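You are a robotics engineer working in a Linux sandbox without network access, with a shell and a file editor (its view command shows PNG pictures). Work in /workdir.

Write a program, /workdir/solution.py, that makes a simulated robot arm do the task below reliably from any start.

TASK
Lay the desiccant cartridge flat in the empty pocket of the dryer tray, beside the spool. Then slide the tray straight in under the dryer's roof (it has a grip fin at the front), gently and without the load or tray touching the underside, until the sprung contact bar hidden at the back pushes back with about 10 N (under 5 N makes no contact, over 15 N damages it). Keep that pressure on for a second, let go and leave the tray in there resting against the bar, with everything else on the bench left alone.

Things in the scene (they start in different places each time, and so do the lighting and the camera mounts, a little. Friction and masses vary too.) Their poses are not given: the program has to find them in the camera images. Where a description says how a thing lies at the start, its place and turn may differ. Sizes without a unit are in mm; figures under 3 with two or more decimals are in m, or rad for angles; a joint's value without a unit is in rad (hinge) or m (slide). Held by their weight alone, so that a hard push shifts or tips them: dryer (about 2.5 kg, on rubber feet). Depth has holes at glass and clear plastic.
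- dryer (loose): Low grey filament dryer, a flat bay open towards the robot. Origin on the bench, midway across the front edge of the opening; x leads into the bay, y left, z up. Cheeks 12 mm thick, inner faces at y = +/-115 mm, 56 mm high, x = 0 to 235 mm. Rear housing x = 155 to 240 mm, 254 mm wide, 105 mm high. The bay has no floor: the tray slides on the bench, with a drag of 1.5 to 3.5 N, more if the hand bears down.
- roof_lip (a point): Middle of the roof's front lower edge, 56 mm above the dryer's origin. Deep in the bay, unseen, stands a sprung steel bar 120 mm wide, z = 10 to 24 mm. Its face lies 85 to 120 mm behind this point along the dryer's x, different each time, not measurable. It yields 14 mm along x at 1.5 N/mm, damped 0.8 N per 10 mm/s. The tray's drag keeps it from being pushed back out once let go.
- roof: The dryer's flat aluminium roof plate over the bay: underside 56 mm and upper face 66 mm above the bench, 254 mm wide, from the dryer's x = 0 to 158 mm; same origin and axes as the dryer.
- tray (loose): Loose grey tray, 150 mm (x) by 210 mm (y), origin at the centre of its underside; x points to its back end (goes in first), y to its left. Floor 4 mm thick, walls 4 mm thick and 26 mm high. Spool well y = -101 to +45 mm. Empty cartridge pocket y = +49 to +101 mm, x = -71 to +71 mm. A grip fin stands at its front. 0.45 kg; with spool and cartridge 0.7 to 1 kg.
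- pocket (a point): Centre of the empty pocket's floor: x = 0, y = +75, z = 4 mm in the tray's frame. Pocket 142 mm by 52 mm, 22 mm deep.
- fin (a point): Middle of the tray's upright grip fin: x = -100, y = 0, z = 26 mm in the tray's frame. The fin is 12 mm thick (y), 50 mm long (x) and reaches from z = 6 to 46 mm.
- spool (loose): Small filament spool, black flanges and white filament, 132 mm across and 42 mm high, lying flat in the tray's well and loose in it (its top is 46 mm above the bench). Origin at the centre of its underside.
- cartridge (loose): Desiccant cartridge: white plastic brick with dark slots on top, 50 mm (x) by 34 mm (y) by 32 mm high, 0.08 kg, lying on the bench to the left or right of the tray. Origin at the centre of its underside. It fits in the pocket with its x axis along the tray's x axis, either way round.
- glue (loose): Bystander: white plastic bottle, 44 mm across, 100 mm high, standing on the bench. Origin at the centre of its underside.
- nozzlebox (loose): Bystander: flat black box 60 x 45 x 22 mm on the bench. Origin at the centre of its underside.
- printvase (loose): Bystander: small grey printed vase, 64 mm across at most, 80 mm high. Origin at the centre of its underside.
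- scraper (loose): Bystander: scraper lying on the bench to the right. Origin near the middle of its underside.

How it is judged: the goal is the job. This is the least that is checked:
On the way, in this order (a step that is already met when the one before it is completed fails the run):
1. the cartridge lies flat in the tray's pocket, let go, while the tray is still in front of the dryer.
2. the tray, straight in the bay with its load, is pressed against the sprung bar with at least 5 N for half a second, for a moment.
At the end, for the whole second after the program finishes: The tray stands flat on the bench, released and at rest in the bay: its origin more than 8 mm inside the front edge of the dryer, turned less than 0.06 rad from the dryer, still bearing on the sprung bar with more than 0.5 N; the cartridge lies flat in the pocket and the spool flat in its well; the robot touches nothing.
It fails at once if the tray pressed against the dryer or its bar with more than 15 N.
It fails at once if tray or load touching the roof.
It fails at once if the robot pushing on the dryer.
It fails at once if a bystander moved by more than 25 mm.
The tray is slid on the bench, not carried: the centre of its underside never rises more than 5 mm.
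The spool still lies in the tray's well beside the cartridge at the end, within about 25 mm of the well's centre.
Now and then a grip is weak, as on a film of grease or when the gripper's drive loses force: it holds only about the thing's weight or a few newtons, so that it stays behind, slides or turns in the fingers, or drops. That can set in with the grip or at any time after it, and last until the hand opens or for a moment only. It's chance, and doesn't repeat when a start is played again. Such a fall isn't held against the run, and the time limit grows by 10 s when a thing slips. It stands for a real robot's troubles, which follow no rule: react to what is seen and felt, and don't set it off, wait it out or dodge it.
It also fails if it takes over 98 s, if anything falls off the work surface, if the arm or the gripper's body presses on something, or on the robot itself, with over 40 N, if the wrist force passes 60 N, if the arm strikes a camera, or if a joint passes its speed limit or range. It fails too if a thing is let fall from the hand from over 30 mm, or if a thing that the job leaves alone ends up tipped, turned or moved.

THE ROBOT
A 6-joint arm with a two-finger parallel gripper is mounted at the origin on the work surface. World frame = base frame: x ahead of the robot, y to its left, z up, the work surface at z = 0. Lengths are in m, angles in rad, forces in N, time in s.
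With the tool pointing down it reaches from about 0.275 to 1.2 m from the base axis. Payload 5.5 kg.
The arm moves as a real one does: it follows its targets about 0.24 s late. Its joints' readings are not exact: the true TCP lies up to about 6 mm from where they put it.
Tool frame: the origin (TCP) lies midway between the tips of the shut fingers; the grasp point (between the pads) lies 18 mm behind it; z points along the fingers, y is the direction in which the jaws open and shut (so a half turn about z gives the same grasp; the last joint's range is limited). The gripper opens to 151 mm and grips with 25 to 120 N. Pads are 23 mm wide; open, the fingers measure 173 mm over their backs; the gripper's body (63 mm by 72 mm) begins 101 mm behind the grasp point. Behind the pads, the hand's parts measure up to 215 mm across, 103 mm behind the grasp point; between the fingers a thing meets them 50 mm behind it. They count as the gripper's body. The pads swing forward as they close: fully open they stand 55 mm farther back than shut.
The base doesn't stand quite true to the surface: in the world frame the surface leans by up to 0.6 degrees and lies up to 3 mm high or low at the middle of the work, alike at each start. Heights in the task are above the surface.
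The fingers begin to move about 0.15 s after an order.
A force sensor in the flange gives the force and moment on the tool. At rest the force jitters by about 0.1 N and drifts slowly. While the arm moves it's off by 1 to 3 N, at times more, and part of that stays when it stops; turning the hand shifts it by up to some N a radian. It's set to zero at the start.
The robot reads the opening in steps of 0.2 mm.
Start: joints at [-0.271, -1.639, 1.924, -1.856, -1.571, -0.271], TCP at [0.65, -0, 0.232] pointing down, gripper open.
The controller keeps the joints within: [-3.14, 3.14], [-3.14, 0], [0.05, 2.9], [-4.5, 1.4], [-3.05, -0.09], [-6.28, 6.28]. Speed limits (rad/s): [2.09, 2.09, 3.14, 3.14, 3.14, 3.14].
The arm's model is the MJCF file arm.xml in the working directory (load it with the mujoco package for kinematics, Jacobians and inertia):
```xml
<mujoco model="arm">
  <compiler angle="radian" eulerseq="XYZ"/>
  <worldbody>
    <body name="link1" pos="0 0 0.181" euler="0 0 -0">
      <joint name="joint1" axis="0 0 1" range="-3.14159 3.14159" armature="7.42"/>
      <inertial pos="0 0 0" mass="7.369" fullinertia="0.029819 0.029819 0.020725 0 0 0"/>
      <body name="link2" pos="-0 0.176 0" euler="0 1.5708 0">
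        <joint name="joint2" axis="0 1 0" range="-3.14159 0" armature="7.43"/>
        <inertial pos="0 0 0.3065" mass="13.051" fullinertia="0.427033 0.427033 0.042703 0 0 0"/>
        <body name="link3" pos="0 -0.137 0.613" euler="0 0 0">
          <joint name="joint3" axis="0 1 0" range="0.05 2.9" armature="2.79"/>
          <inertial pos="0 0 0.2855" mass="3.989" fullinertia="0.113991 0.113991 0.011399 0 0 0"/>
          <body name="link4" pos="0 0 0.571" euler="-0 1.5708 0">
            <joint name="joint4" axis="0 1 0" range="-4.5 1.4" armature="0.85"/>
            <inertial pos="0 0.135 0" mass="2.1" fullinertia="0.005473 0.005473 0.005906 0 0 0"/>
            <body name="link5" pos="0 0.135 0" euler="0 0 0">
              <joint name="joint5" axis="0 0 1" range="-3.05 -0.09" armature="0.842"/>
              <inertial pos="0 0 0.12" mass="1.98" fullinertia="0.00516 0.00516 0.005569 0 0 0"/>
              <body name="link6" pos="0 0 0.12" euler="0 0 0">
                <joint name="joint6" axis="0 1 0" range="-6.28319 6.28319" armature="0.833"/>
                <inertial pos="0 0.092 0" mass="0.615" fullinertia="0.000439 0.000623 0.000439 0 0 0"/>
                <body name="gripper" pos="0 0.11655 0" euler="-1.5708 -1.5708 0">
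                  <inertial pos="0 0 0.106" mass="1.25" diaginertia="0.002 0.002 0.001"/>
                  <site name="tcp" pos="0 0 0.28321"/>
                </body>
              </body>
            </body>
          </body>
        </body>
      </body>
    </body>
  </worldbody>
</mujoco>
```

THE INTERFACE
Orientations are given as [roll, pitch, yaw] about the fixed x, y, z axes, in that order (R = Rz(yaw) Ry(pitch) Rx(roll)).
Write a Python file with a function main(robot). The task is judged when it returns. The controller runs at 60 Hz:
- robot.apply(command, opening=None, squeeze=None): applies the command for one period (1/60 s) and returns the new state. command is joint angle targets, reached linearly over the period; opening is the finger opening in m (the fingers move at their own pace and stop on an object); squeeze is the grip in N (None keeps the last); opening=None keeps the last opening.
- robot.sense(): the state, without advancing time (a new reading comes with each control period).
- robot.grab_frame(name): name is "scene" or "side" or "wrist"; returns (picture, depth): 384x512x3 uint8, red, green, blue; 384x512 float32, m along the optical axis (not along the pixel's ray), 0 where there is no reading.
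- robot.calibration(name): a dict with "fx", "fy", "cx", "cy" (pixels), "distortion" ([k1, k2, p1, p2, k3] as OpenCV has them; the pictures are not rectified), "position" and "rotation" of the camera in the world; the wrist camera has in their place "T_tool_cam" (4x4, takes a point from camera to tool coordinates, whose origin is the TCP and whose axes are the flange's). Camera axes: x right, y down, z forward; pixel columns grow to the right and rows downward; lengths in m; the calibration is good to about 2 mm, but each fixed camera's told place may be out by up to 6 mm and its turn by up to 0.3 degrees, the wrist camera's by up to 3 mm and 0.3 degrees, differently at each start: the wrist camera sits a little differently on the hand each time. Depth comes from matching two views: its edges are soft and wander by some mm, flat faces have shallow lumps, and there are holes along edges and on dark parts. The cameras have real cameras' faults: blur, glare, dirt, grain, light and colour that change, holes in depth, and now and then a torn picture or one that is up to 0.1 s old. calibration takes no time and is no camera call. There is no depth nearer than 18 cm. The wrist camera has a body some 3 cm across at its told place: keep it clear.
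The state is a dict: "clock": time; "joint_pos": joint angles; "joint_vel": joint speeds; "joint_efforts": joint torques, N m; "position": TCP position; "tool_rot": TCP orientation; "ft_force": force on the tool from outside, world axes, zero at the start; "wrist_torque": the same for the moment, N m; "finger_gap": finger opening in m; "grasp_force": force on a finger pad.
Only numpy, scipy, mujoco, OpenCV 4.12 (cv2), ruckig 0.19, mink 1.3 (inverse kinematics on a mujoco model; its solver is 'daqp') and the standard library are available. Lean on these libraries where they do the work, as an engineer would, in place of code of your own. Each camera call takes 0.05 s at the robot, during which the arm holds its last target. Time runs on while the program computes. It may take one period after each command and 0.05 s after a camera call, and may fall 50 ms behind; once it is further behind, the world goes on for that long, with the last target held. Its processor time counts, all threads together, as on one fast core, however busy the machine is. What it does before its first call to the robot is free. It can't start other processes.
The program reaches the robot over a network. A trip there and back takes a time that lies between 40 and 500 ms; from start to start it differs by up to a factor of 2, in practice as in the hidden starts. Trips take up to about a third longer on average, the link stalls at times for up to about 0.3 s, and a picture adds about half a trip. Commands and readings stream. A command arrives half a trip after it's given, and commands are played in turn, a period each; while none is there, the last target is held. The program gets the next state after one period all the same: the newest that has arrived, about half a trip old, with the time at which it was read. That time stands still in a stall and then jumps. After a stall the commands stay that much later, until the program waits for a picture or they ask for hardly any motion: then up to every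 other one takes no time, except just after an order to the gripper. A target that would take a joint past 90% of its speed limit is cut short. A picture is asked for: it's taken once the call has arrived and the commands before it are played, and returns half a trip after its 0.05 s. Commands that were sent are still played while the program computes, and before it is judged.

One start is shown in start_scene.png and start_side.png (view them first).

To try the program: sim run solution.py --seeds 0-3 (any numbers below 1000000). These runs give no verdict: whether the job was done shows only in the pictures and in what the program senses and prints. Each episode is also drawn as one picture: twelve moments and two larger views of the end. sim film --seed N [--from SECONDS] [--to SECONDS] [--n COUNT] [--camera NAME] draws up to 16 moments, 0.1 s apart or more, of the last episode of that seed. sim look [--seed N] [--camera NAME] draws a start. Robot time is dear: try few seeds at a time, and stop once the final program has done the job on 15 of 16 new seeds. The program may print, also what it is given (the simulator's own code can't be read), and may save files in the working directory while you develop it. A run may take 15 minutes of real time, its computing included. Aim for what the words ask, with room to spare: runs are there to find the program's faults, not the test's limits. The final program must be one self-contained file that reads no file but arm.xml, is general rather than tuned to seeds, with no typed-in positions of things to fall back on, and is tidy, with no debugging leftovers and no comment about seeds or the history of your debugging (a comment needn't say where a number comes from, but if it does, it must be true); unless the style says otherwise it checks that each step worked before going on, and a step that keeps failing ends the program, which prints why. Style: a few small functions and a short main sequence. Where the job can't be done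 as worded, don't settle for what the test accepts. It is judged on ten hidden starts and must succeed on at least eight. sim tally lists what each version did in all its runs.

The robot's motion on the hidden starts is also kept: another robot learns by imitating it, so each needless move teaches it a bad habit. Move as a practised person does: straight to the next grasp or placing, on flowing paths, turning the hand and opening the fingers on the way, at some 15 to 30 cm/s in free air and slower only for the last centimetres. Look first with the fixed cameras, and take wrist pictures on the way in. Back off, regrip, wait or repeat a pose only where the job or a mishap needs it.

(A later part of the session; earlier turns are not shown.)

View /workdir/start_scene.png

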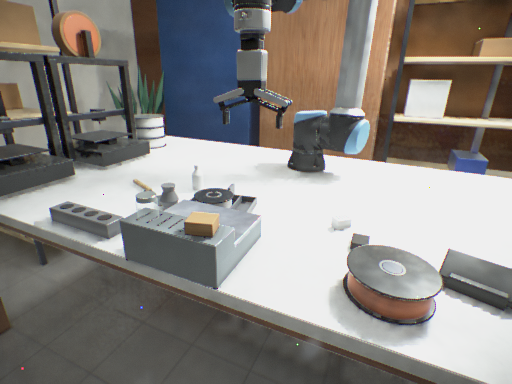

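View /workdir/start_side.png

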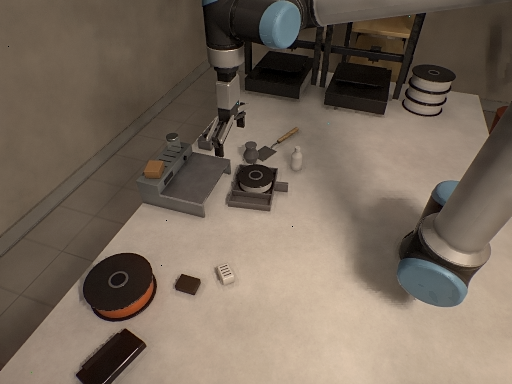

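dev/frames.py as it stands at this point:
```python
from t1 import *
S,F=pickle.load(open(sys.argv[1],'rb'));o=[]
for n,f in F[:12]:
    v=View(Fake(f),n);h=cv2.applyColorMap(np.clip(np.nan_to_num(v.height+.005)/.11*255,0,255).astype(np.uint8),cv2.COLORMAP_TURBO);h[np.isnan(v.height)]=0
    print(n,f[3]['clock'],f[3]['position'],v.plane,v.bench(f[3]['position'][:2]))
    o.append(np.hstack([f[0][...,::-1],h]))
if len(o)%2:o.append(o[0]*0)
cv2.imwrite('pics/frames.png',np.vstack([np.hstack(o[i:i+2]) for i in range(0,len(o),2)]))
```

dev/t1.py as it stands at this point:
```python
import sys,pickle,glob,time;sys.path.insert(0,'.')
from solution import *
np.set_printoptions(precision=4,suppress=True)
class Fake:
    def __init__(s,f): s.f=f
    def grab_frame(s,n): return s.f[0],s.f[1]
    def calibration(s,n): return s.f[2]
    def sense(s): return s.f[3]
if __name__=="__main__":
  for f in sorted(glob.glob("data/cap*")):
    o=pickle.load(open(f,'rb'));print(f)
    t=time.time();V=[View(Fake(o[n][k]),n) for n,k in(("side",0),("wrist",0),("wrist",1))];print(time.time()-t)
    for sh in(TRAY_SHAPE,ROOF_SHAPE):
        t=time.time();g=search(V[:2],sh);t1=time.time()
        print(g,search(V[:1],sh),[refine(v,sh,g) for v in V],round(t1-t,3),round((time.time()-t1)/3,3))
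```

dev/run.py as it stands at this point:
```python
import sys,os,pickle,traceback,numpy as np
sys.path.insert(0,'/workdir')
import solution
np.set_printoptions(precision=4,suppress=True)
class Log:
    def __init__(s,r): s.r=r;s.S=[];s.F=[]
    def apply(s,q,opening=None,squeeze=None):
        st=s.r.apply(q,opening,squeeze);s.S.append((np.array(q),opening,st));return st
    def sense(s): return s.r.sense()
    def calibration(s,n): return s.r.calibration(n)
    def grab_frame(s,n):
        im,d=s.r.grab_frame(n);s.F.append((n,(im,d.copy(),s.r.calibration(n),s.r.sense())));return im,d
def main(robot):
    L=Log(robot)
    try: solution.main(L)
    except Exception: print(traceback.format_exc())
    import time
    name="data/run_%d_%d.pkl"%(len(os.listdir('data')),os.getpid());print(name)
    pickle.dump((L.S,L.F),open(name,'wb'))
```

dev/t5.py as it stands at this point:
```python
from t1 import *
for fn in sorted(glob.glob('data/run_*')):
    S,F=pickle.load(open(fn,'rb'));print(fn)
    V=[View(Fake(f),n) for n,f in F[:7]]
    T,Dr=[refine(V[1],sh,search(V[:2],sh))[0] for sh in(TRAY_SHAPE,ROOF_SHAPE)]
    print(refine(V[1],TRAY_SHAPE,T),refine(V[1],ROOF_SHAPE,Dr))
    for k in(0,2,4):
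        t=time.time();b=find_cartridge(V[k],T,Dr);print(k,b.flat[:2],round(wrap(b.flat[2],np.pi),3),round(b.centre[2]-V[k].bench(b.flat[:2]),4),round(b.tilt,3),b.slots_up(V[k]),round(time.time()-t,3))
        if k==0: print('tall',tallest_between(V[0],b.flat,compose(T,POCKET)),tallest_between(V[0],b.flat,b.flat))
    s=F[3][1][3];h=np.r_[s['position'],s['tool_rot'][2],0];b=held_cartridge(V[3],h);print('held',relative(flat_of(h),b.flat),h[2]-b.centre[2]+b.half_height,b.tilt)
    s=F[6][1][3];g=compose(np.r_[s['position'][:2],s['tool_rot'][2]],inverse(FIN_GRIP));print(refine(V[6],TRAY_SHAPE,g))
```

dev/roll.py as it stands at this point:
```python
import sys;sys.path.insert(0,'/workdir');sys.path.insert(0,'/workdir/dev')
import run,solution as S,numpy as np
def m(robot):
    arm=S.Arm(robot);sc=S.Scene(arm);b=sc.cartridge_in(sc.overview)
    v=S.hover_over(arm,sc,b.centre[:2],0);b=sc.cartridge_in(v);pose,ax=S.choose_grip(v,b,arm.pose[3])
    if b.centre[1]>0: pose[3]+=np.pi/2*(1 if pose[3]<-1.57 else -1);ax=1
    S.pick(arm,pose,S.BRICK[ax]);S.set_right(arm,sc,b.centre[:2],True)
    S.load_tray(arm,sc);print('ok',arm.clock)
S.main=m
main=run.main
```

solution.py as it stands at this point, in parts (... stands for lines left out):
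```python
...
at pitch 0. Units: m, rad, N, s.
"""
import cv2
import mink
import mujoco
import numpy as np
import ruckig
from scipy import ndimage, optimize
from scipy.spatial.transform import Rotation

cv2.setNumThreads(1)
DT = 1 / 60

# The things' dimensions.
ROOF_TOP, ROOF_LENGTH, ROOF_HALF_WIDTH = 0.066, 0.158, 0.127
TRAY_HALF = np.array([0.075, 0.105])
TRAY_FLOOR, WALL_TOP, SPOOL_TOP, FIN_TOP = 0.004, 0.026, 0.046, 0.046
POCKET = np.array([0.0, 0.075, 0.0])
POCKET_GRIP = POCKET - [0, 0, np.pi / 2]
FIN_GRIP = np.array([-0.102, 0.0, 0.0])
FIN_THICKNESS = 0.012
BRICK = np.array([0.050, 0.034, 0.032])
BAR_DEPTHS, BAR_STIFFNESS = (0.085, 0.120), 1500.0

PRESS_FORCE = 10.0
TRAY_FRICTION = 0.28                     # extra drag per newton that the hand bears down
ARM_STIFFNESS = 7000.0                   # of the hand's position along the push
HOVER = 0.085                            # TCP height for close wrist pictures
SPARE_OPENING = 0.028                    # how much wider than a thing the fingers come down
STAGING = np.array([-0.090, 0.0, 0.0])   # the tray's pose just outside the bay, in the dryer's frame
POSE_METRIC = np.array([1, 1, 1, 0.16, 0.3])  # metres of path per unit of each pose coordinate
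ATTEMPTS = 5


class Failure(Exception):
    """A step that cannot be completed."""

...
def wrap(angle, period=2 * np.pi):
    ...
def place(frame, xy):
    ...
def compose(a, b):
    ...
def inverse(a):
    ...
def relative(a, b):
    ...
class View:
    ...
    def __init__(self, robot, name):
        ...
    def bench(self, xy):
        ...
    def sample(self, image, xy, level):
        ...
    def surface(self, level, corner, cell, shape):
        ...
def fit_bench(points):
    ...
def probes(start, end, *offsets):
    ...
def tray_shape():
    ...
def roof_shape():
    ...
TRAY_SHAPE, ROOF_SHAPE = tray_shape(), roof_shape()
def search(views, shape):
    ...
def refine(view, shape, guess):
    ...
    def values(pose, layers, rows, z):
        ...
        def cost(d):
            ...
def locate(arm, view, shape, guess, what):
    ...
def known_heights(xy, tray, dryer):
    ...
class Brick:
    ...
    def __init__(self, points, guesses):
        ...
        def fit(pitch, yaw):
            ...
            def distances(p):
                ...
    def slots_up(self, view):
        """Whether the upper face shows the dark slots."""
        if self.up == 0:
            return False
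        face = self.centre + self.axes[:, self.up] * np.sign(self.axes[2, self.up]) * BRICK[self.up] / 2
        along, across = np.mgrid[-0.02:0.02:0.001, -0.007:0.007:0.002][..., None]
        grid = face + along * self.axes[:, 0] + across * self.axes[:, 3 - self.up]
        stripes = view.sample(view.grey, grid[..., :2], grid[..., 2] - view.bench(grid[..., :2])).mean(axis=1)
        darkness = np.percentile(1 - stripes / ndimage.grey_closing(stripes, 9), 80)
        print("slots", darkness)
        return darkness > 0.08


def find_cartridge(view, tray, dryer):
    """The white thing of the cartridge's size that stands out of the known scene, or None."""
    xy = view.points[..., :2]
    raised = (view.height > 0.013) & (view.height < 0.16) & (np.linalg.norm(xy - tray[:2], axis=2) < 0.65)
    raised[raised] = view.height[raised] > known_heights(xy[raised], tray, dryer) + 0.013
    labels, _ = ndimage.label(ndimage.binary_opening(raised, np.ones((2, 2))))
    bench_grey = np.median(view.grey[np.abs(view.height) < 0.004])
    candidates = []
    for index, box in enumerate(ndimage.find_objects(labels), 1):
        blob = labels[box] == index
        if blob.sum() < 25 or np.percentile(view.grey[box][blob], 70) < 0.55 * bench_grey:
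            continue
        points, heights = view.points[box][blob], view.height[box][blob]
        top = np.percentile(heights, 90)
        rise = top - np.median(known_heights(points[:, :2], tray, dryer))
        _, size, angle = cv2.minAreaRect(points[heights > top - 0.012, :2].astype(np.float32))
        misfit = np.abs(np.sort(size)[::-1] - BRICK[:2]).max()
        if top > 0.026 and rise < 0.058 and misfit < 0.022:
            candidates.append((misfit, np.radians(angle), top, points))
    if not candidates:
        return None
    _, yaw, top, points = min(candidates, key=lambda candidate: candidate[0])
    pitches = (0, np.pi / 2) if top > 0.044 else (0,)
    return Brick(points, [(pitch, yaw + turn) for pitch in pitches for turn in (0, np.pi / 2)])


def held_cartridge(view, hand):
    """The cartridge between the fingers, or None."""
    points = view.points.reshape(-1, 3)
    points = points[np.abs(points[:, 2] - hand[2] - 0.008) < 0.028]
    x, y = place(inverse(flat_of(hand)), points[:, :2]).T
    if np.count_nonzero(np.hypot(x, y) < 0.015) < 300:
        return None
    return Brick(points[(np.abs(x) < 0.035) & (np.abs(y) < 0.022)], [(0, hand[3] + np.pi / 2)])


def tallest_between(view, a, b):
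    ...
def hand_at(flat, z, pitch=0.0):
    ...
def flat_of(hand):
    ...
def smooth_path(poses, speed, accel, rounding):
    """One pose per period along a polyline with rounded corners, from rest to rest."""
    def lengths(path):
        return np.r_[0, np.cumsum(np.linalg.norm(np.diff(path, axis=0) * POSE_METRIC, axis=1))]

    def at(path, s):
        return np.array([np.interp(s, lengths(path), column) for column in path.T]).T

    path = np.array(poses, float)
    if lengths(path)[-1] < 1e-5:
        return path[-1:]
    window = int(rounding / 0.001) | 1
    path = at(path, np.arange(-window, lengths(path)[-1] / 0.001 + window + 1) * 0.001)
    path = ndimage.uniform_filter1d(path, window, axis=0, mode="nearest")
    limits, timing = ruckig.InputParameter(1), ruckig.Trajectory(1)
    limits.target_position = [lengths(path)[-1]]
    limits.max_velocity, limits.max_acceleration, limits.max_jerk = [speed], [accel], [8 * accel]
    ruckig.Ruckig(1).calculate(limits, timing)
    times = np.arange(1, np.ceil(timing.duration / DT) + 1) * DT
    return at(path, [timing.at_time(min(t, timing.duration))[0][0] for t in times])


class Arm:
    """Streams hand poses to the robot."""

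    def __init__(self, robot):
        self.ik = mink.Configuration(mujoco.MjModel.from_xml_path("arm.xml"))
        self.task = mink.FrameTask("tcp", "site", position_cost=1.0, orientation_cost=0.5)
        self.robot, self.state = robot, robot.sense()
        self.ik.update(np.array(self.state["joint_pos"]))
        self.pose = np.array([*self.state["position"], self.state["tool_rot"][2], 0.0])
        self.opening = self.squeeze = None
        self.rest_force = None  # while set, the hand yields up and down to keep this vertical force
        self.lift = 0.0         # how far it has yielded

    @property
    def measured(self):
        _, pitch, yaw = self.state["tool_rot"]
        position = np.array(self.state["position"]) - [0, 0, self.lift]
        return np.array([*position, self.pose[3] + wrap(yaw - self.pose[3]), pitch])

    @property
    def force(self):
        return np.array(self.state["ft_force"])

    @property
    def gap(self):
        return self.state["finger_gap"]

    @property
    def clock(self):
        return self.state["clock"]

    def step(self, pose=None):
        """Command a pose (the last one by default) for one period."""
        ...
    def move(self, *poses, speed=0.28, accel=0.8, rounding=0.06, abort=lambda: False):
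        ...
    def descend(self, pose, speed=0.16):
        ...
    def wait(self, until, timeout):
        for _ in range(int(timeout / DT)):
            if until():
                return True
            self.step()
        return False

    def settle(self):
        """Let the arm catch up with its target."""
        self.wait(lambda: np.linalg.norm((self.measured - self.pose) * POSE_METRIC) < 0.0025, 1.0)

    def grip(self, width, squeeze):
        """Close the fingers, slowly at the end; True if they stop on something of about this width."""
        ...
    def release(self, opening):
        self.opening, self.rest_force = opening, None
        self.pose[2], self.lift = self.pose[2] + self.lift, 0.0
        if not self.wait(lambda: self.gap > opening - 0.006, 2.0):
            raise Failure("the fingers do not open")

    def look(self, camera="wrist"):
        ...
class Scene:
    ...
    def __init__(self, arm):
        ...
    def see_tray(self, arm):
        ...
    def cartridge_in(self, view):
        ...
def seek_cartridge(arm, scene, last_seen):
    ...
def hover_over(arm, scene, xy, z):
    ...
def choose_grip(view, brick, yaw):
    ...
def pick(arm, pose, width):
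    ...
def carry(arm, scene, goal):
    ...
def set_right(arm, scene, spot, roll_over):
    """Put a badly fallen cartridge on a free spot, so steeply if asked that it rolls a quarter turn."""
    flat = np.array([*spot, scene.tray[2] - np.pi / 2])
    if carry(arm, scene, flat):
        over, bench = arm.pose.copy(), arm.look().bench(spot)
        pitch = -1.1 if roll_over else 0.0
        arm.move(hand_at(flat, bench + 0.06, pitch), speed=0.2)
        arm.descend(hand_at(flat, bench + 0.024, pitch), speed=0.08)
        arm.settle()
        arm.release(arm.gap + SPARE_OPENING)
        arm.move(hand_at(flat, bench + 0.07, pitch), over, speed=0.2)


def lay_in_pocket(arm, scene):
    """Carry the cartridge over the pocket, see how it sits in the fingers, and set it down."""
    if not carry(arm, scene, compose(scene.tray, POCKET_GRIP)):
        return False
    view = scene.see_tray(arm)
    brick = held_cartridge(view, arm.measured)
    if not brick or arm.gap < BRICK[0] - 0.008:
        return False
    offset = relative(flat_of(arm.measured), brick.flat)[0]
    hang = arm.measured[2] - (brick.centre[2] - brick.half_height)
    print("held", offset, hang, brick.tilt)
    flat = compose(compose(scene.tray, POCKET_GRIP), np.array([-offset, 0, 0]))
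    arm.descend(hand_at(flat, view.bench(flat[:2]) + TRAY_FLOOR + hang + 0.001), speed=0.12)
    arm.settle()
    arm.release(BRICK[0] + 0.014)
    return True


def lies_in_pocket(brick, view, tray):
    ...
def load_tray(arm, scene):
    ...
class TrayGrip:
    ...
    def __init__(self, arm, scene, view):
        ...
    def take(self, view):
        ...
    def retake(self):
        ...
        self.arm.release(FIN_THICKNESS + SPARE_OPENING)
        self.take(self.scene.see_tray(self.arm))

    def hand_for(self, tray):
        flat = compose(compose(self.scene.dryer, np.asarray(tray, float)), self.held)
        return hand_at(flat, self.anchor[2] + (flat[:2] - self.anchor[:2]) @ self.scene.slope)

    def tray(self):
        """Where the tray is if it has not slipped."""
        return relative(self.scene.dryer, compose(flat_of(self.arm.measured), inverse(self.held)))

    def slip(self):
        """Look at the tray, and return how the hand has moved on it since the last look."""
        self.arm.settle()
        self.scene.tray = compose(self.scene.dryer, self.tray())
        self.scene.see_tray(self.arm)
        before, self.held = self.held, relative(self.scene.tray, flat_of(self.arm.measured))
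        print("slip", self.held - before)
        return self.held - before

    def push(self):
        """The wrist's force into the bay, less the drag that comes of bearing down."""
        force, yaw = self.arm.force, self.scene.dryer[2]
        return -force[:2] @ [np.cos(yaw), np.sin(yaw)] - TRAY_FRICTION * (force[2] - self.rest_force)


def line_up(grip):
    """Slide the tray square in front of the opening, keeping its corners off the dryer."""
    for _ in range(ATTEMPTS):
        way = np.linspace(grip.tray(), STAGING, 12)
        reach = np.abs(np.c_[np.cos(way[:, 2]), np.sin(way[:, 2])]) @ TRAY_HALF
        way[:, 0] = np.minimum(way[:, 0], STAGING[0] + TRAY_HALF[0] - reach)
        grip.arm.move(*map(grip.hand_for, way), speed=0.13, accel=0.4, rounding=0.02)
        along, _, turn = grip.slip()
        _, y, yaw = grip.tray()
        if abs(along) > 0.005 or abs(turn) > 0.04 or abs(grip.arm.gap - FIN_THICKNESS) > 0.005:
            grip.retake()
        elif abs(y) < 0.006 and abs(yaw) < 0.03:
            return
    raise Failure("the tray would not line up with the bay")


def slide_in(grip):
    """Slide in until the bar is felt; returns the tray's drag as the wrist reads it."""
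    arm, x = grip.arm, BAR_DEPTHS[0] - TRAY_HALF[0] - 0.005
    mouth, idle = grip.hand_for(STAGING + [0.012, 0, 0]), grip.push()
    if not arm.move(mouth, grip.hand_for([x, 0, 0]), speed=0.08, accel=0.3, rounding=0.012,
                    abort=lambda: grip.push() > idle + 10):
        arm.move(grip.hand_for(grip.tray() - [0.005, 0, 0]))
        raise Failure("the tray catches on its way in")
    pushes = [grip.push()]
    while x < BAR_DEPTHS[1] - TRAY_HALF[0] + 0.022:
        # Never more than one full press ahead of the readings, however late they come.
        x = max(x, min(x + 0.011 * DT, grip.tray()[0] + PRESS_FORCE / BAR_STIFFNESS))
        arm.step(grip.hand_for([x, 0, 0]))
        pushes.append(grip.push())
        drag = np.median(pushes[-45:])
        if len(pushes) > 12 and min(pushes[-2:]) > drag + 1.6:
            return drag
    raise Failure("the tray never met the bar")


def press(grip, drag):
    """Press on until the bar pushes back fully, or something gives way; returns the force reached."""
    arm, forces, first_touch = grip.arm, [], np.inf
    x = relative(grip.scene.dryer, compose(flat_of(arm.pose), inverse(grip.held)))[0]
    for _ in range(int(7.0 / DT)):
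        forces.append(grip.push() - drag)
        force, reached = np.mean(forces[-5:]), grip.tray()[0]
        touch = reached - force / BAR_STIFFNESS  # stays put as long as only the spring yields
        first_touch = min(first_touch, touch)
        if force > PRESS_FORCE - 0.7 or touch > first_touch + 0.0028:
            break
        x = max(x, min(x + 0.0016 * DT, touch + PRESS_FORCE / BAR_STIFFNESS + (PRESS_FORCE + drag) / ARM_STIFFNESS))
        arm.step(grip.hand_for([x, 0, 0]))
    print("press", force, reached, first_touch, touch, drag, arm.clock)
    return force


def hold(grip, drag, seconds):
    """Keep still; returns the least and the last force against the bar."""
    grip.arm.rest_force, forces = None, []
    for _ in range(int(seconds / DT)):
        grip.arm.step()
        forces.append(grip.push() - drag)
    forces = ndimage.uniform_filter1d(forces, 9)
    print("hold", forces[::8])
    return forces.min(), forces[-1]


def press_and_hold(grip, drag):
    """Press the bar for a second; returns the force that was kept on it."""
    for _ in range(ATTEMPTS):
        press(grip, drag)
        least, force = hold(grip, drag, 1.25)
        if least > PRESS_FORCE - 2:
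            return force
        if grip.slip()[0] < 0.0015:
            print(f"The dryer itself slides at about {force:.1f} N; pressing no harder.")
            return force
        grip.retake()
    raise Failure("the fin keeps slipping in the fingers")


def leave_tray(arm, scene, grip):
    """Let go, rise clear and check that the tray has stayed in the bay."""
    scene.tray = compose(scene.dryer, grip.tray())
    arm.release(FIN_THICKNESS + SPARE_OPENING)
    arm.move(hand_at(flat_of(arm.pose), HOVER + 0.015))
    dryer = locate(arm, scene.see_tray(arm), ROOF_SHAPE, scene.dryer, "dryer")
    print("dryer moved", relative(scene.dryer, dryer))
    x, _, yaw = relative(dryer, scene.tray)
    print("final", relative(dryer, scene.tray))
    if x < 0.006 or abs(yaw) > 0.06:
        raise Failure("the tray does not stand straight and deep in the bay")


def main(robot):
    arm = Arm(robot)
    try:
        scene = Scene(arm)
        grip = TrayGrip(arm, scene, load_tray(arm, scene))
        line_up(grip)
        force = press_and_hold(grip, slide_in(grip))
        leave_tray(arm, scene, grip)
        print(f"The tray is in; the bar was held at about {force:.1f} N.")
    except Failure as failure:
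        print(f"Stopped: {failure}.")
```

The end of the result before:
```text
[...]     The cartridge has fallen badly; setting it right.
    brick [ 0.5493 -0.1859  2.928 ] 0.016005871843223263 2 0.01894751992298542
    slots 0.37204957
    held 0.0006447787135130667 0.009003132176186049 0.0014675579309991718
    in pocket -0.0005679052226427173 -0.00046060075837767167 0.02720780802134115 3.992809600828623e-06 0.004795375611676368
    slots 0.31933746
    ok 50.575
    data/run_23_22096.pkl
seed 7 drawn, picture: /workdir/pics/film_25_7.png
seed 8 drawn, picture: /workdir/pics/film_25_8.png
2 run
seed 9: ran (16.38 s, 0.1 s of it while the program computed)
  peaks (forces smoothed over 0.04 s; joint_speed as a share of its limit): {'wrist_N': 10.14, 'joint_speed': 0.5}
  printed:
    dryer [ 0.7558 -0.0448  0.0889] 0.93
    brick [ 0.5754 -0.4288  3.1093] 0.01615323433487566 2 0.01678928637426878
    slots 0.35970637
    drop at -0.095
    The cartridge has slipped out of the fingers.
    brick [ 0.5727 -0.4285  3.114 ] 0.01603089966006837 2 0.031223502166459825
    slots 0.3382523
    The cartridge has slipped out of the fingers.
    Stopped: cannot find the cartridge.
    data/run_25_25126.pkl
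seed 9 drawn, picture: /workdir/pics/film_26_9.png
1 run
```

```bash
cd /workdir; sed -i 's/F\[:12\]/F[int(sys.argv[2]) if len(sys.argv)>2 else 0:][:8]/' dev/frames.py; python dev/frames.py data/run_25_* -4
```

View /workdir/pics/frames.png

View /workdir/pics/film_25_8.png

```text
scene 12.2333 [ 0.659  -0.0115  0.1119] [ 0.0013 -0.0011 -0.0012] -0.00033307819024683554
wrist 14.7417 [ 0.5335 -0.2418  0.2299] [ 0.0074 -0.0118 -0.0032] 0.0036270761397432364
side 14.8917 [ 0.5333 -0.2421  0.23  ] [-0.0033 -0.0007 -0.0068] -0.008396761006303556
scene 15.05 [ 0.5333 -0.2421  0.23  ] [ 0.0015 -0.001  -0.0014] -0.0003970803581241915
```

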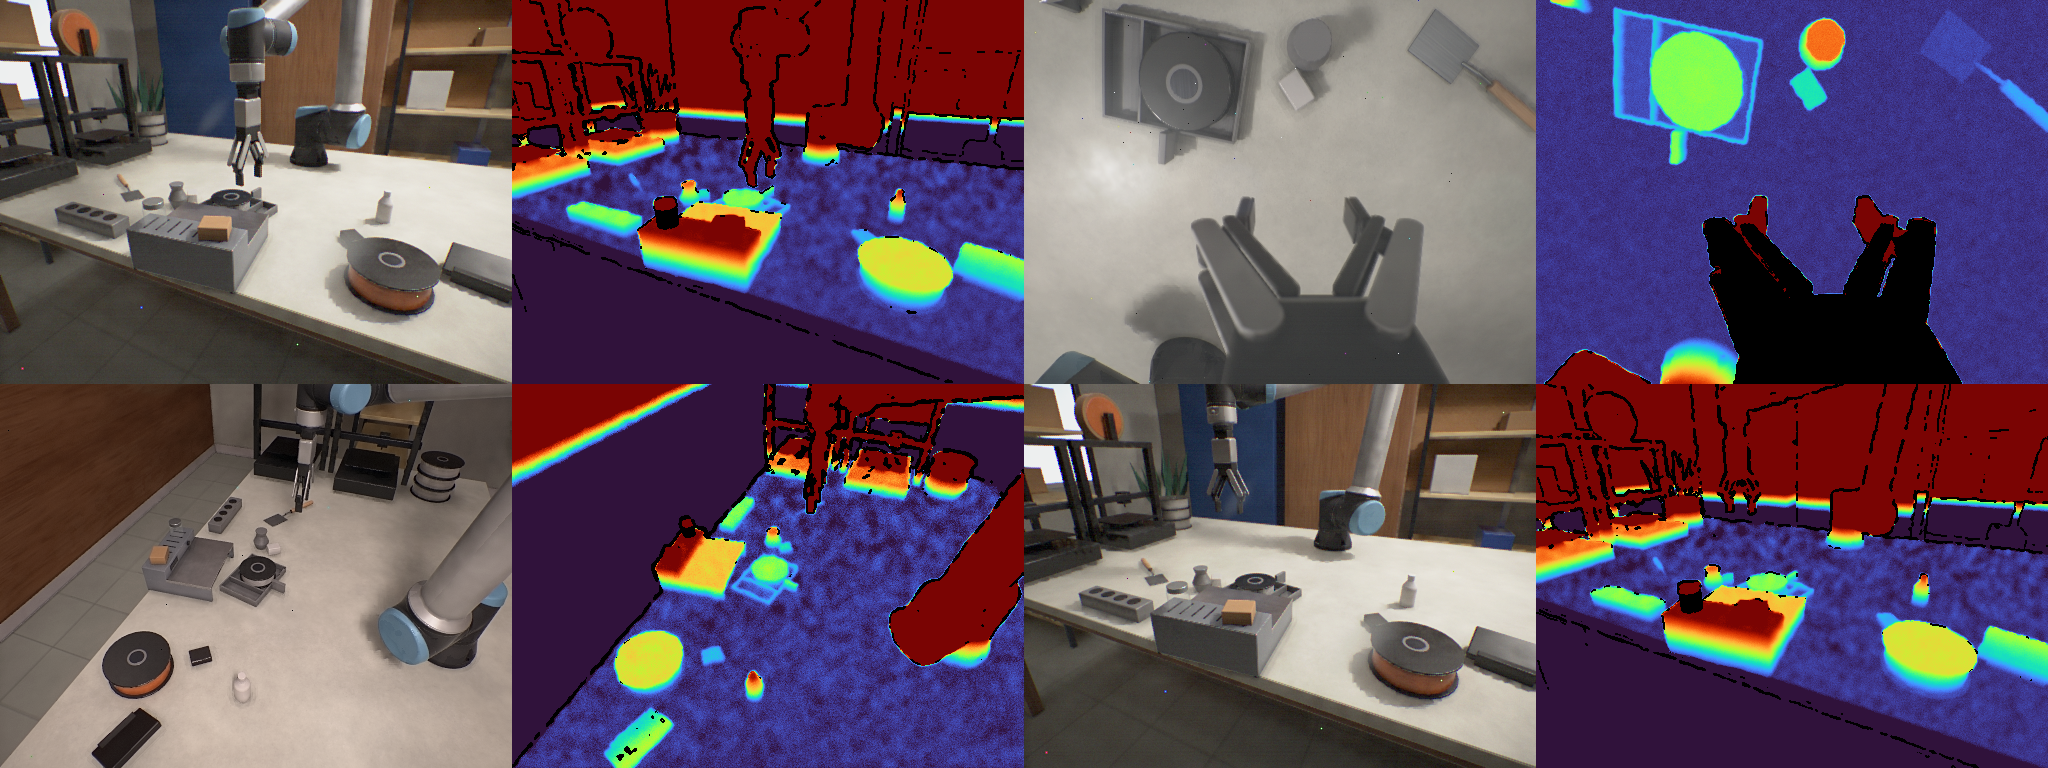

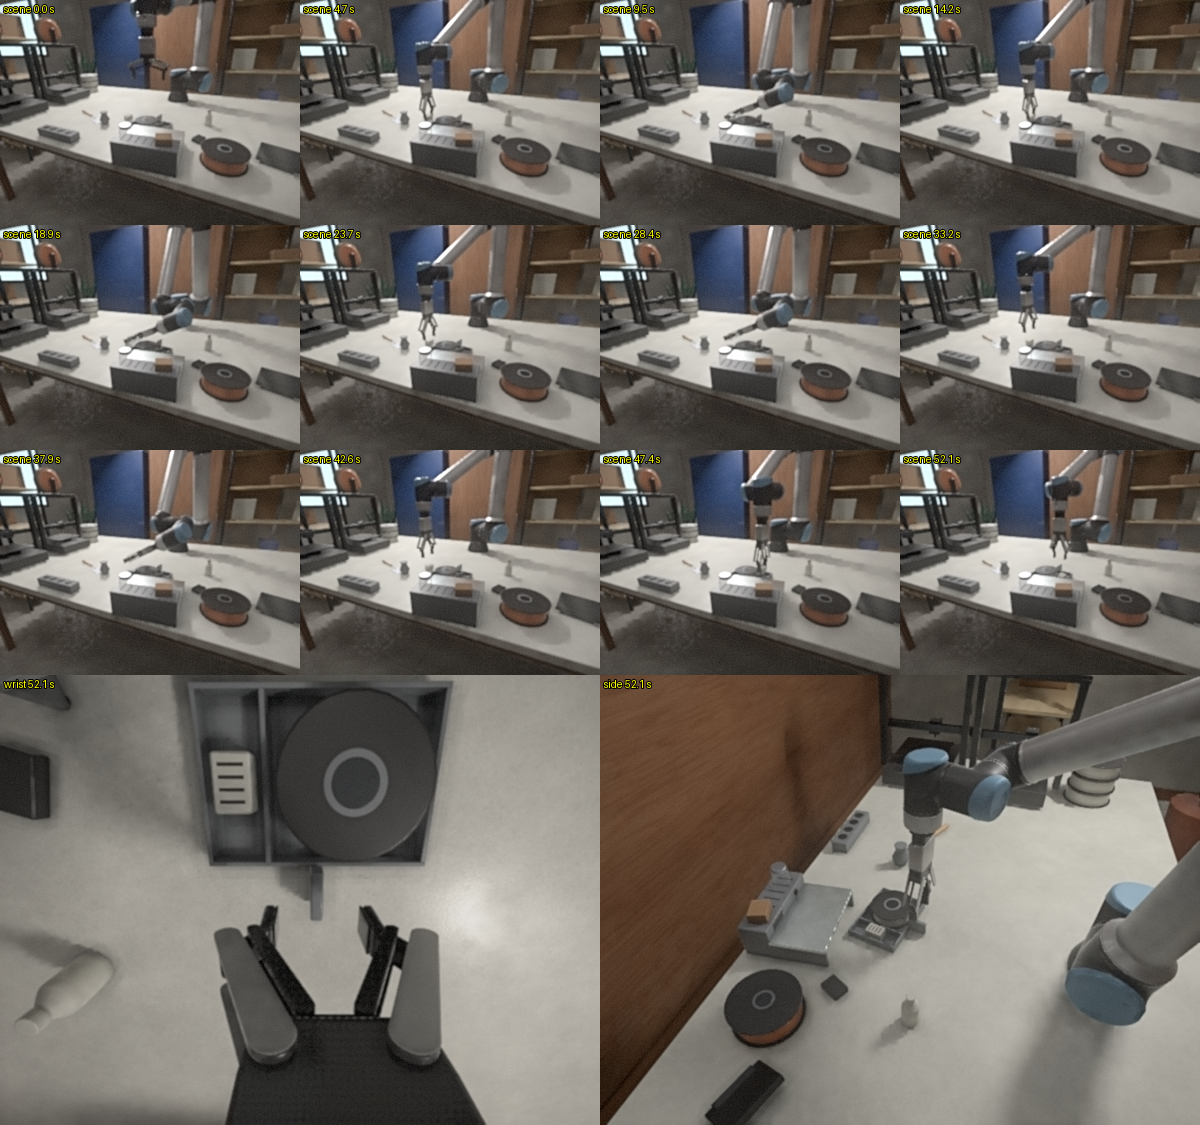

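```bash
cd /workdir; python - <<'E'
import re
s=open('solution.py').read()
def between(a,b,new):
    global s
    i=s.index(a);j=s.index(b,i);s=s[:i]+new+s[j:]
s=s.replace("import ndimage, optimize","import ndimage, optimize, spatial")
between('def find_cartridge','def held_cartridge','''def unknown_things(view, tray, dryer):
    """Mask of low things that stand out of the known scene, cut loose from bottles and vases."""
    xy, rise = view.points[..., :2], np.zeros_like(view.height)
    near = (view.height > 0.013) & (view.height < 0.16) & (np.linalg.norm(xy - tray[:2], axis=2) < 0.65)
    rise[near] = view.height[near] - known_heights(xy[near], tray, dryer)
    things = rise > 0.013
    tall = ndimage.binary_opening((rise > 0.062) & (view.height < 0.085), np.ones((3, 3)))
    if tall.any():
        things[things] = np.isinf(spatial.cKDTree(xy[tall]).query(xy[things], distance_upper_bound=0.014)[0])
    return ndimage.binary_opening(things, np.ones((2, 2))), rise


def find_cartridge(view, tray, dryer):
    """The white thing that best matches the cartridge's size, or None."""
    things, rise = unknown_things(view, tray, dryer)
    labels, _ = ndimage.label(things)
    bench_grey = np.median(view.grey[np.abs(view.height) < 0.004])
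    candidates = []
    for index, box in enumerate(ndimage.find_objects(labels), 1):
        blob = labels[box] == index
        if blob.sum() < 25 or np.percentile(view.grey[box][blob], 70) < 0.55 * bench_grey:
            continue
        points, heights = view.points[box][blob], view.height[box][blob]
        top = np.percentile(heights, 90)
        _, size, angle = cv2.minAreaRect(points[heights > top - 0.012, :2].astype(np.float32))
        misfit = np.abs(np.sort(size)[::-1] - BRICK[:2]).max()
        if top > 0.026 and np.percentile(rise[box][blob], 90) < 0.058 and misfit < 0.022:
            on_end = top > 0.044 and max(size) < 0.043
            candidates.append((misfit, points, np.pi / 2 * on_end, np.radians(angle)))
    if not candidates:
        return None
    _, points, pitch, yaw = min(candidates, key=lambda candidate: candidate[0])
    return Brick(points, [(pitch, yaw), (pitch, yaw + np.pi / 2)])


''')
between('    def settle(','    def grip(','''    def settle(self, within=0.003):
        """Let the arm catch up with its target."""
        self.wait(lambda: np.linalg.norm((self.measured - self.pose) * POSE_METRIC) < within, 1.0)

''')
s=s.replace('''        if not self.wait(lambda: self.gap > opening - 0.006, 2.0):''','''        free = min(self.gap + 0.004, opening - 0.003)
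        if not self.wait(lambda: self.gap > free, 2.0):''')
s=s.replace('''    arm.settle()
    arm.release(BRICK[0] + 0.014)''','''    arm.settle(0.005)
    arm.release(BRICK[0] + 0.014)''')
between('    def slip(self)','    def push(','''    def slipped(self, tolerance):
        """Look at the tray: has it shifted or turned in the fingers since the last look?"""
        self.scene.tray = compose(self.scene.dryer, self.tray(commanded=True))
        self.scene.see_tray(self.arm)
        before, self.held = self.held, relative(self.scene.tray, flat_of(self.arm.measured))
        along, _, turn = np.abs(self.held - before)
        return along > tolerance or turn > 0.04 or abs(self.arm.gap - FIN_THICKNESS) > 0.005

''')
between('    def tray(self)','    def slipped(','''    def tray(self, commanded=False):
        """Where the tray is, or is being sent, if it has not slipped."""
        hand = self.arm.pose if commanded else self.arm.measured
        return relative(self.scene.dryer, compose(flat_of(hand), inverse(self.held)))

    def advance(self, speed, limit):
        """One period's push straight into the bay, not past x = limit."""
        x = self.tray(commanded=True)[0]
        self.arm.step(self.hand_for([max(x, min(x + speed * DT, limit)), 0, 0]))

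''')
between('def line_up','def main','''def line_up(grip):
    """Slide the tray square in front of the opening, keeping its corners off the dryer."""
    for _ in range(ATTEMPTS):
        way = np.linspace(grip.tray(), STAGING, 12)
        reach = np.abs(np.c_[np.cos(way[:, 2]), np.sin(way[:, 2])]) @ TRAY_HALF
        way[:, 0] = np.minimum(way[:, 0], STAGING[0] + TRAY_HALF[0] - reach)
        grip.arm.move(*map(grip.hand_for, way), speed=0.13, accel=0.4, rounding=0.02)
        if grip.slipped(0.005):
            grip.retake()
        elif np.all(np.abs(grip.tray()[1:]) < [0.006, 0.03]):
            return
    raise Failure("the tray would not line up with the bay")


def slide_in(grip):
    """Slide in to just short of where the bar can be."""
    mouth, short = STAGING + [0.012, 0, 0], [BAR_DEPTHS[0] - TRAY_HALF[0] - 0.005, 0, 0]
    idle = grip.push()
    if not grip.arm.move(grip.hand_for(mouth), grip.hand_for(short), speed=0.08, accel=0.3, rounding=0.012,
                         abort=lambda: grip.push() > idle + 10):
        grip.arm.move(grip.hand_for(grip.tray() - [0.005, 0, 0]))
        raise Failure("the tray catches on its way in")


def feel_for_bar(grip):
    """Creep on until the force rises; returns the tray's drag as the wrist reads it."""
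    pushes = []
    while grip.tray()[0] < DEEPEST - 0.001 and len(pushes) < 20 / DT:
        # Never more than one full press ahead of the readings, however late they come.
        grip.advance(0.011, min(DEEPEST, grip.tray()[0] + PRESS_FORCE / BAR_STIFFNESS))
        pushes.append(grip.push())
        drag = np.median(pushes[-45:])
        if len(pushes) > 12 and min(pushes[-2:]) > drag + 1.6:
            return drag
    raise Failure("the tray never met the bar")


def press(grip, drag):
    """Press on until the bar pushes back fully or something gives way; returns the force reached."""
    forces, first_touch = [], np.inf
    full_press = PRESS_FORCE / BAR_STIFFNESS + (PRESS_FORCE + drag) / ARM_STIFFNESS
    for _ in range(int(7.0 / DT)):
        forces.append(grip.push() - drag)
        force = np.mean(forces[-5:])
        touch = grip.tray()[0] - force / BAR_STIFFNESS  # stays put as long as only the spring yields
        first_touch = min(first_touch, touch)
        if force > PRESS_FORCE - 0.4 or touch > first_touch + 0.0028:
            break
        grip.advance(0.0016, min(DEEPEST + 0.002, touch + full_press))
    return force


def hold(grip, drag, seconds):
    """Keep still; returns the least and the mean force against the bar."""
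    grip.arm.rest_force, forces = None, []
    for _ in range(int(seconds / DT)):
        grip.arm.step()
        forces.append(grip.push() - drag)
    return ndimage.uniform_filter1d(forces, 9).min(), np.mean(forces)


def press_and_hold(grip):
    """Press the bar for a second; returns the force that was kept on it.

    If the force stops rising while the fin stays put in the fingers, the dryer itself is sliding:
    pushing on would only shove it along the bench, so the force it bears is held instead.
    """
    drag = feel_for_bar(grip)
    for _ in range(ATTEMPTS):
        reached = press(grip, drag)
        if reached < PRESS_FORCE - 1 and grip.slipped(0.0015):
            grip.retake()
        elif reached < 3:  # too little to be the bar
            drag = feel_for_bar(grip)
        else:
            least, force = hold(grip, drag, 1.15)
            if least > reached - 2 or not grip.slipped(0.001):
                return force
            grip.retake()
    raise Failure("the pressure on the bar could not be kept up")


def leave_tray(arm, scene, grip):
    """Let go, rise clear and check how the tray stands; returns its depth and the dryer's shift."""
    scene.tray = compose(scene.dryer, grip.tray())
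    arm.release(FIN_THICKNESS + SPARE_OPENING)
    arm.move(hand_at(flat_of(arm.pose), HOVER + 0.015))
    dryer = locate(arm, scene.see_tray(arm), ROOF_SHAPE, scene.dryer, "dryer")
    depth, _, yaw = relative(dryer, scene.tray)
    if depth < 0.008 or abs(yaw) > 0.06:
        raise Failure("the tray does not stand straight and deep in the bay")
    return depth, relative(scene.dryer, dryer)[0]


''')
s=s[:s.index('def main')]+'''def main(robot):
    arm = Arm(robot)
    try:
        scene = Scene(arm)
        view = load_tray(arm, scene)
        grip = TrayGrip(arm, scene, view)
        line_up(grip)
        slide_in(grip)
        force = press_and_hold(grip)
        depth, shift = leave_tray(arm, scene, grip)
    except Failure as failure:
        print(f"Stopped: {failure}.")
        return
    print(f"The tray stands {depth * 1000:.0f} mm inside the bay; the bar was held at about {force:.1f} N.")
    if force < PRESS_FORCE - 1.5:
        print(f"That is short of {PRESS_FORCE:.0f} N: the dryer began to slide (by {shift * 1000:.0f} mm)."
              + (" The contact may not have been made." if force < CONTACT_FORCE + 0.5 else ""))
'''
s=s.replace("BAR_DEPTHS, BAR_STIFFNESS = (0.085, 0.120), 1500.0","BAR_DEPTHS, BAR_STIFFNESS = (0.085, 0.120), 1500.0\nPRESS_FORCE, CONTACT_FORCE = 10.0, 5.0").replace("\nPRESS_FORCE = 10.0\n","\n")
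s=s.replace("POSE_METRIC = np","DEEPEST = 0.068                          # the tray's x at which the fingers come near the roof\nPOSE_METRIC = np")
s=re.sub(r'\n *(if abs\(y\) < .05: )?print\((what|"slots"|"held"|"in pocket"|"brick").*','',s)
s=s.replace('''        darkness = np.percentile(1 - stripes / ndimage.grey_closing(stripes, 9), 80)
        return darkness > 0.08''','''        return np.percentile(1 - stripes / ndimage.grey_closing(stripes, 9), 80) > 0.08''')
s=s.replace('''    @property
    def clock(self):
        return self.state["clock"]

''','')
open('solution.py','w').write(s)
E
grep -n 'print' solution.py
cat >> dev/run.py <<'E'
def trace(name,fmt=lambda r:r,owner=solution):
    f=getattr(owner,name)
    def g(*a,**k):
        r=f(*a,**k);print(' ',name,fmt(r));return r
    setattr(owner,name,g)
for n in('feel_for_bar','press','hold','leave_tray'): trace(n,lambda r:np.round(r,4))
trace('slipped',owner=solution.TrayGrip)
_refine=solution.refine
def refine(v,s,g):
    p,m=_refine(v,s,g)
    if s is solution.ROOF_SHAPE or m<.58: print('  refine',p,round(m,2))
    return p,m
solution.refine=refine
E
cat > dev/t7.py <<'E'
from t1 import *
for fn in sorted(glob.glob('data/run_*')):
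    S,F=pickle.load(open(fn,'rb'))
    V=[View(Fake(f),n) for n,f in F[:3]+F[-3:]]
    T,Dr=[refine(V[1],sh,search(V[:2],sh))[0] for sh in(TRAY_SHAPE,ROOF_SHAPE)]
    t=time.time();B=[find_cartridge(v,T,Dr) for v in V]
    print(fn,round((time.time()-t)/6,3),[b and b.centre[:2].round(3).tolist() for b in B])
E
python dev/t7.py
cat > dev/finslip.py <<'E'
import sys;sys.path.insert(0,'/workdir');sys.path.insert(0,'/workdir/dev')
import run,solution as S,numpy as np
# dev only: the fingers lose their hold on the fin until the program opens them
init=S.TrayGrip.__init__
def arm_slip(g,when):
    step=g.arm.robot.apply;t={'on':None}
    def apply(q,o=None,s=None):
        if t['on'] is None and when(): t['on']=True;print('  inject',g.arm.state['clock'])
        if t['on'] and o>.02: t['on']=False
        return step(q,.0125 if t['on'] else o,s)
    g.arm.robot.apply=apply
def new(g,arm,scene,view):
    init(g,arm,scene,view);k=int(scene.dryer[1]>0.04)+int(scene.dryer[1]>0);f0=g.push()
    arm_slip(g,[lambda:g.push()-f0>9.5 and g.tray()[0]>0,lambda:g.tray()[0]>-.04,lambda:True][k])
S.TrayGrip.__init__=new
main=run.main
E
sim run dev/finslip.py --seeds 3,6,7
```

```text
569:                print("The fingers did not get hold of the cartridge.")
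572:                print("The cartridge has fallen badly; setting it right.")
576:                print("The cartridge has slipped out of the fingers.")
584:        print("The cartridge does not lie flat in the pocket.")
606:        print("The fin has slipped; gripping it afresh.")
743:        print(f"Stopped: {failure}.")
745:    print(f"The tray stands {depth * 1000:.0f} mm inside the bay; the bar was held at about {force:.1f} N.")
747:        print(f"That is short of {PRESS_FORCE:.0f} N: the dryer began to slide (by {shift * 1000:.0f} mm)."
data/run_10_6631.pkl 0.025 [[0.387, 0.334], None, [0.391, 0.333], [0.61, 0.101], [0.627, 0.099], [0.671, -0.232]]
data/run_11_9810.pkl 0.023 [[0.387, 0.334], None, [0.391, 0.333], [0.61, 0.1], [0.628, 0.097], [0.671, -0.232]]
data/run_12_9806.pkl 0.025 [[0.433, -0.351], None, [0.429, -0.35], [0.552, 0.323], None, [0.625, -0.231]]
data/run_13_9805.pkl 0.024 [[0.434, -0.42], [0.431, -0.42], [0.423, -0.428], [0.59, -0.043], None, None]
data/run_14_9809.pkl 0.022 [[0.522, -0.372], [0.517, -0.368], [0.515, -0.368], None, [0.502, 0.366], None]
data/run_15_13916.pkl 0.02 [[0.387, 0.334], None, [0.391, 0.333], [0.61, 0.1], [0.628, 0.097], None]
data/run_16_13917.pkl 0.026 [[0.433, -0.351], None, [0.429, -0.35], [0.599, 0.054], [0.552, 0.323], [0.723, 0.127]]
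data/run_17_15386.pkl 0.024 [[0.47, -0.299], [0.473, -0.304], [0.469, -0.298], [0.49, 0.308], None, None]
data/run_18_15387.pkl 0.025 [[0.433, -0.351], None, [0.429, -0.35], [0.548, 0.323], None, [0.625, -0.231]]
data/run_19_17468.pkl 0.021 [[0.579, -0.42], [0.579, -0.43], [0.575, -0.429], None, None, None]
data/run_20_17466.pkl 0.025 [[0.556, -0.382], [0.556, -0.391], [0.554, -0.392], [0.621, -0.117], None, [0.635, 0.092]]
data/run_21_17467.pkl 0.025 [[0.552, -0.199], [0.555, -0.19], [0.555, -0.19], [0.63, 0.007], None, [0.633, 0.067]]
data/run_22_17470.pkl 0.024 [[0.496, 0.393], [0.5, 0.391], [0.499, 0.395], [0.589, 0.138], None, [0.583, 0.079]]
data/run_23_22096.pkl 0.025 [[0.552, -0.199], [0.555, -0.19], [0.555, -0.19], [0.549, -0.186], None, [0.633, 0.067]]
data/run_24_22095.pkl 0.024 [[0.496, 0.393], [0.5, 0.391], [0.499, 0.395], [0.494, 0.412], None, [0.585, 0.08]]
data/run_25_25126.pkl 0.026 [[0.579, -0.42], [0.579, -0.43], [0.575, -0.429], [0.631, -0.253], [0.636, -0.244], [0.637, -0.238]]
data/run_6_3091.pkl 0.022 [[0.52, -0.373], [0.52, -0.365], [0.519, -0.365], None, None, None]
data/run_7_3094.pkl 0.025 [[0.47, -0.299], [0.473, -0.304], [0.47, -0.298], None, [0.671, -0.273], None]
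data/run_8_6628.pkl 0.026 [[0.47, -0.299], [0.473, -0.304], [0.47, -0.299], [0.66, -0.003], [0.495, 0.308], None]
data/run_9_6627.pkl 0.024 [[0.434, -0.42], [0.431, -0.42], [0.42, -0.431], [0.591, -0.038], None, None]
seed 3: ran (15.11 s, 0.12 s of it while the program computed)
  peaks (forces smoothed over 0.04 s; joint_speed as a share of its limit): {'wrist_N': 19.17, 'joint_speed': 0.56}
  printed:
      refine [0.7206 0.0258 0.0172] 0.92
      slipped False
    Stopped: the tray catches on its way in.
    data/run_26_26357.pkl
seed 6: ran (30.97 s, 0.17 s of it while the program computed)
  peaks (forces smoothed over 0.04 s; joint_speed as a share of its limit): {'wrist_N': 16.25, 'joint_speed': 0.55}
  printed:
      refine [ 0.7416 -0.0334 -0.0512] 0.93
      slipped False
      feel_for_bar 2.7175
      inject 20.5083
      press 3.8351
      slipped True
    The fin has slipped; gripping it afresh.
      press 9.6306
      hold [9.3746 9.6338]
      refine [ 0.7412 -0.0332 -0.0529] 0.94
      leave_tray [ 0.0466 -0.0005]
    The tray stands 47 mm inside the bay; the bar was held at about 9.6 N.
    data/run_28_26359.pkl
seed 7: ran (28.89 s, 0.18 s of it while the program computed)
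  peaks (forces smoothed over 0.04 s; joint_speed as a share of its limit): {'wrist_N': 22.61, 'joint_speed': 0.56}
  printed:
      refine [ 0.7455  0.0674 -0.1039] 0.92
      inject 13.2417
      slipped True
    The fin has slipped; gripping it afresh.
      slipped False
      feel_for_bar 2.7105
      press 9.6003
      hold [9.1696 9.3417]
      refine [ 0.7461  0.0671 -0.0992] 0.94
      leave_tray [0.0226 0.0007]
    The tray stands 23 mm inside the bay; the bar was held at about 9.3 N.
    data/run_27_26360.pkl
seed 3 drawn, picture: /workdir/pics/film_29_3.png
seed 6 drawn, picture: /workdir/pics/film_29_6.png
seed 7 drawn, picture: /workdir/pics/film_29_7.png
3 run
```

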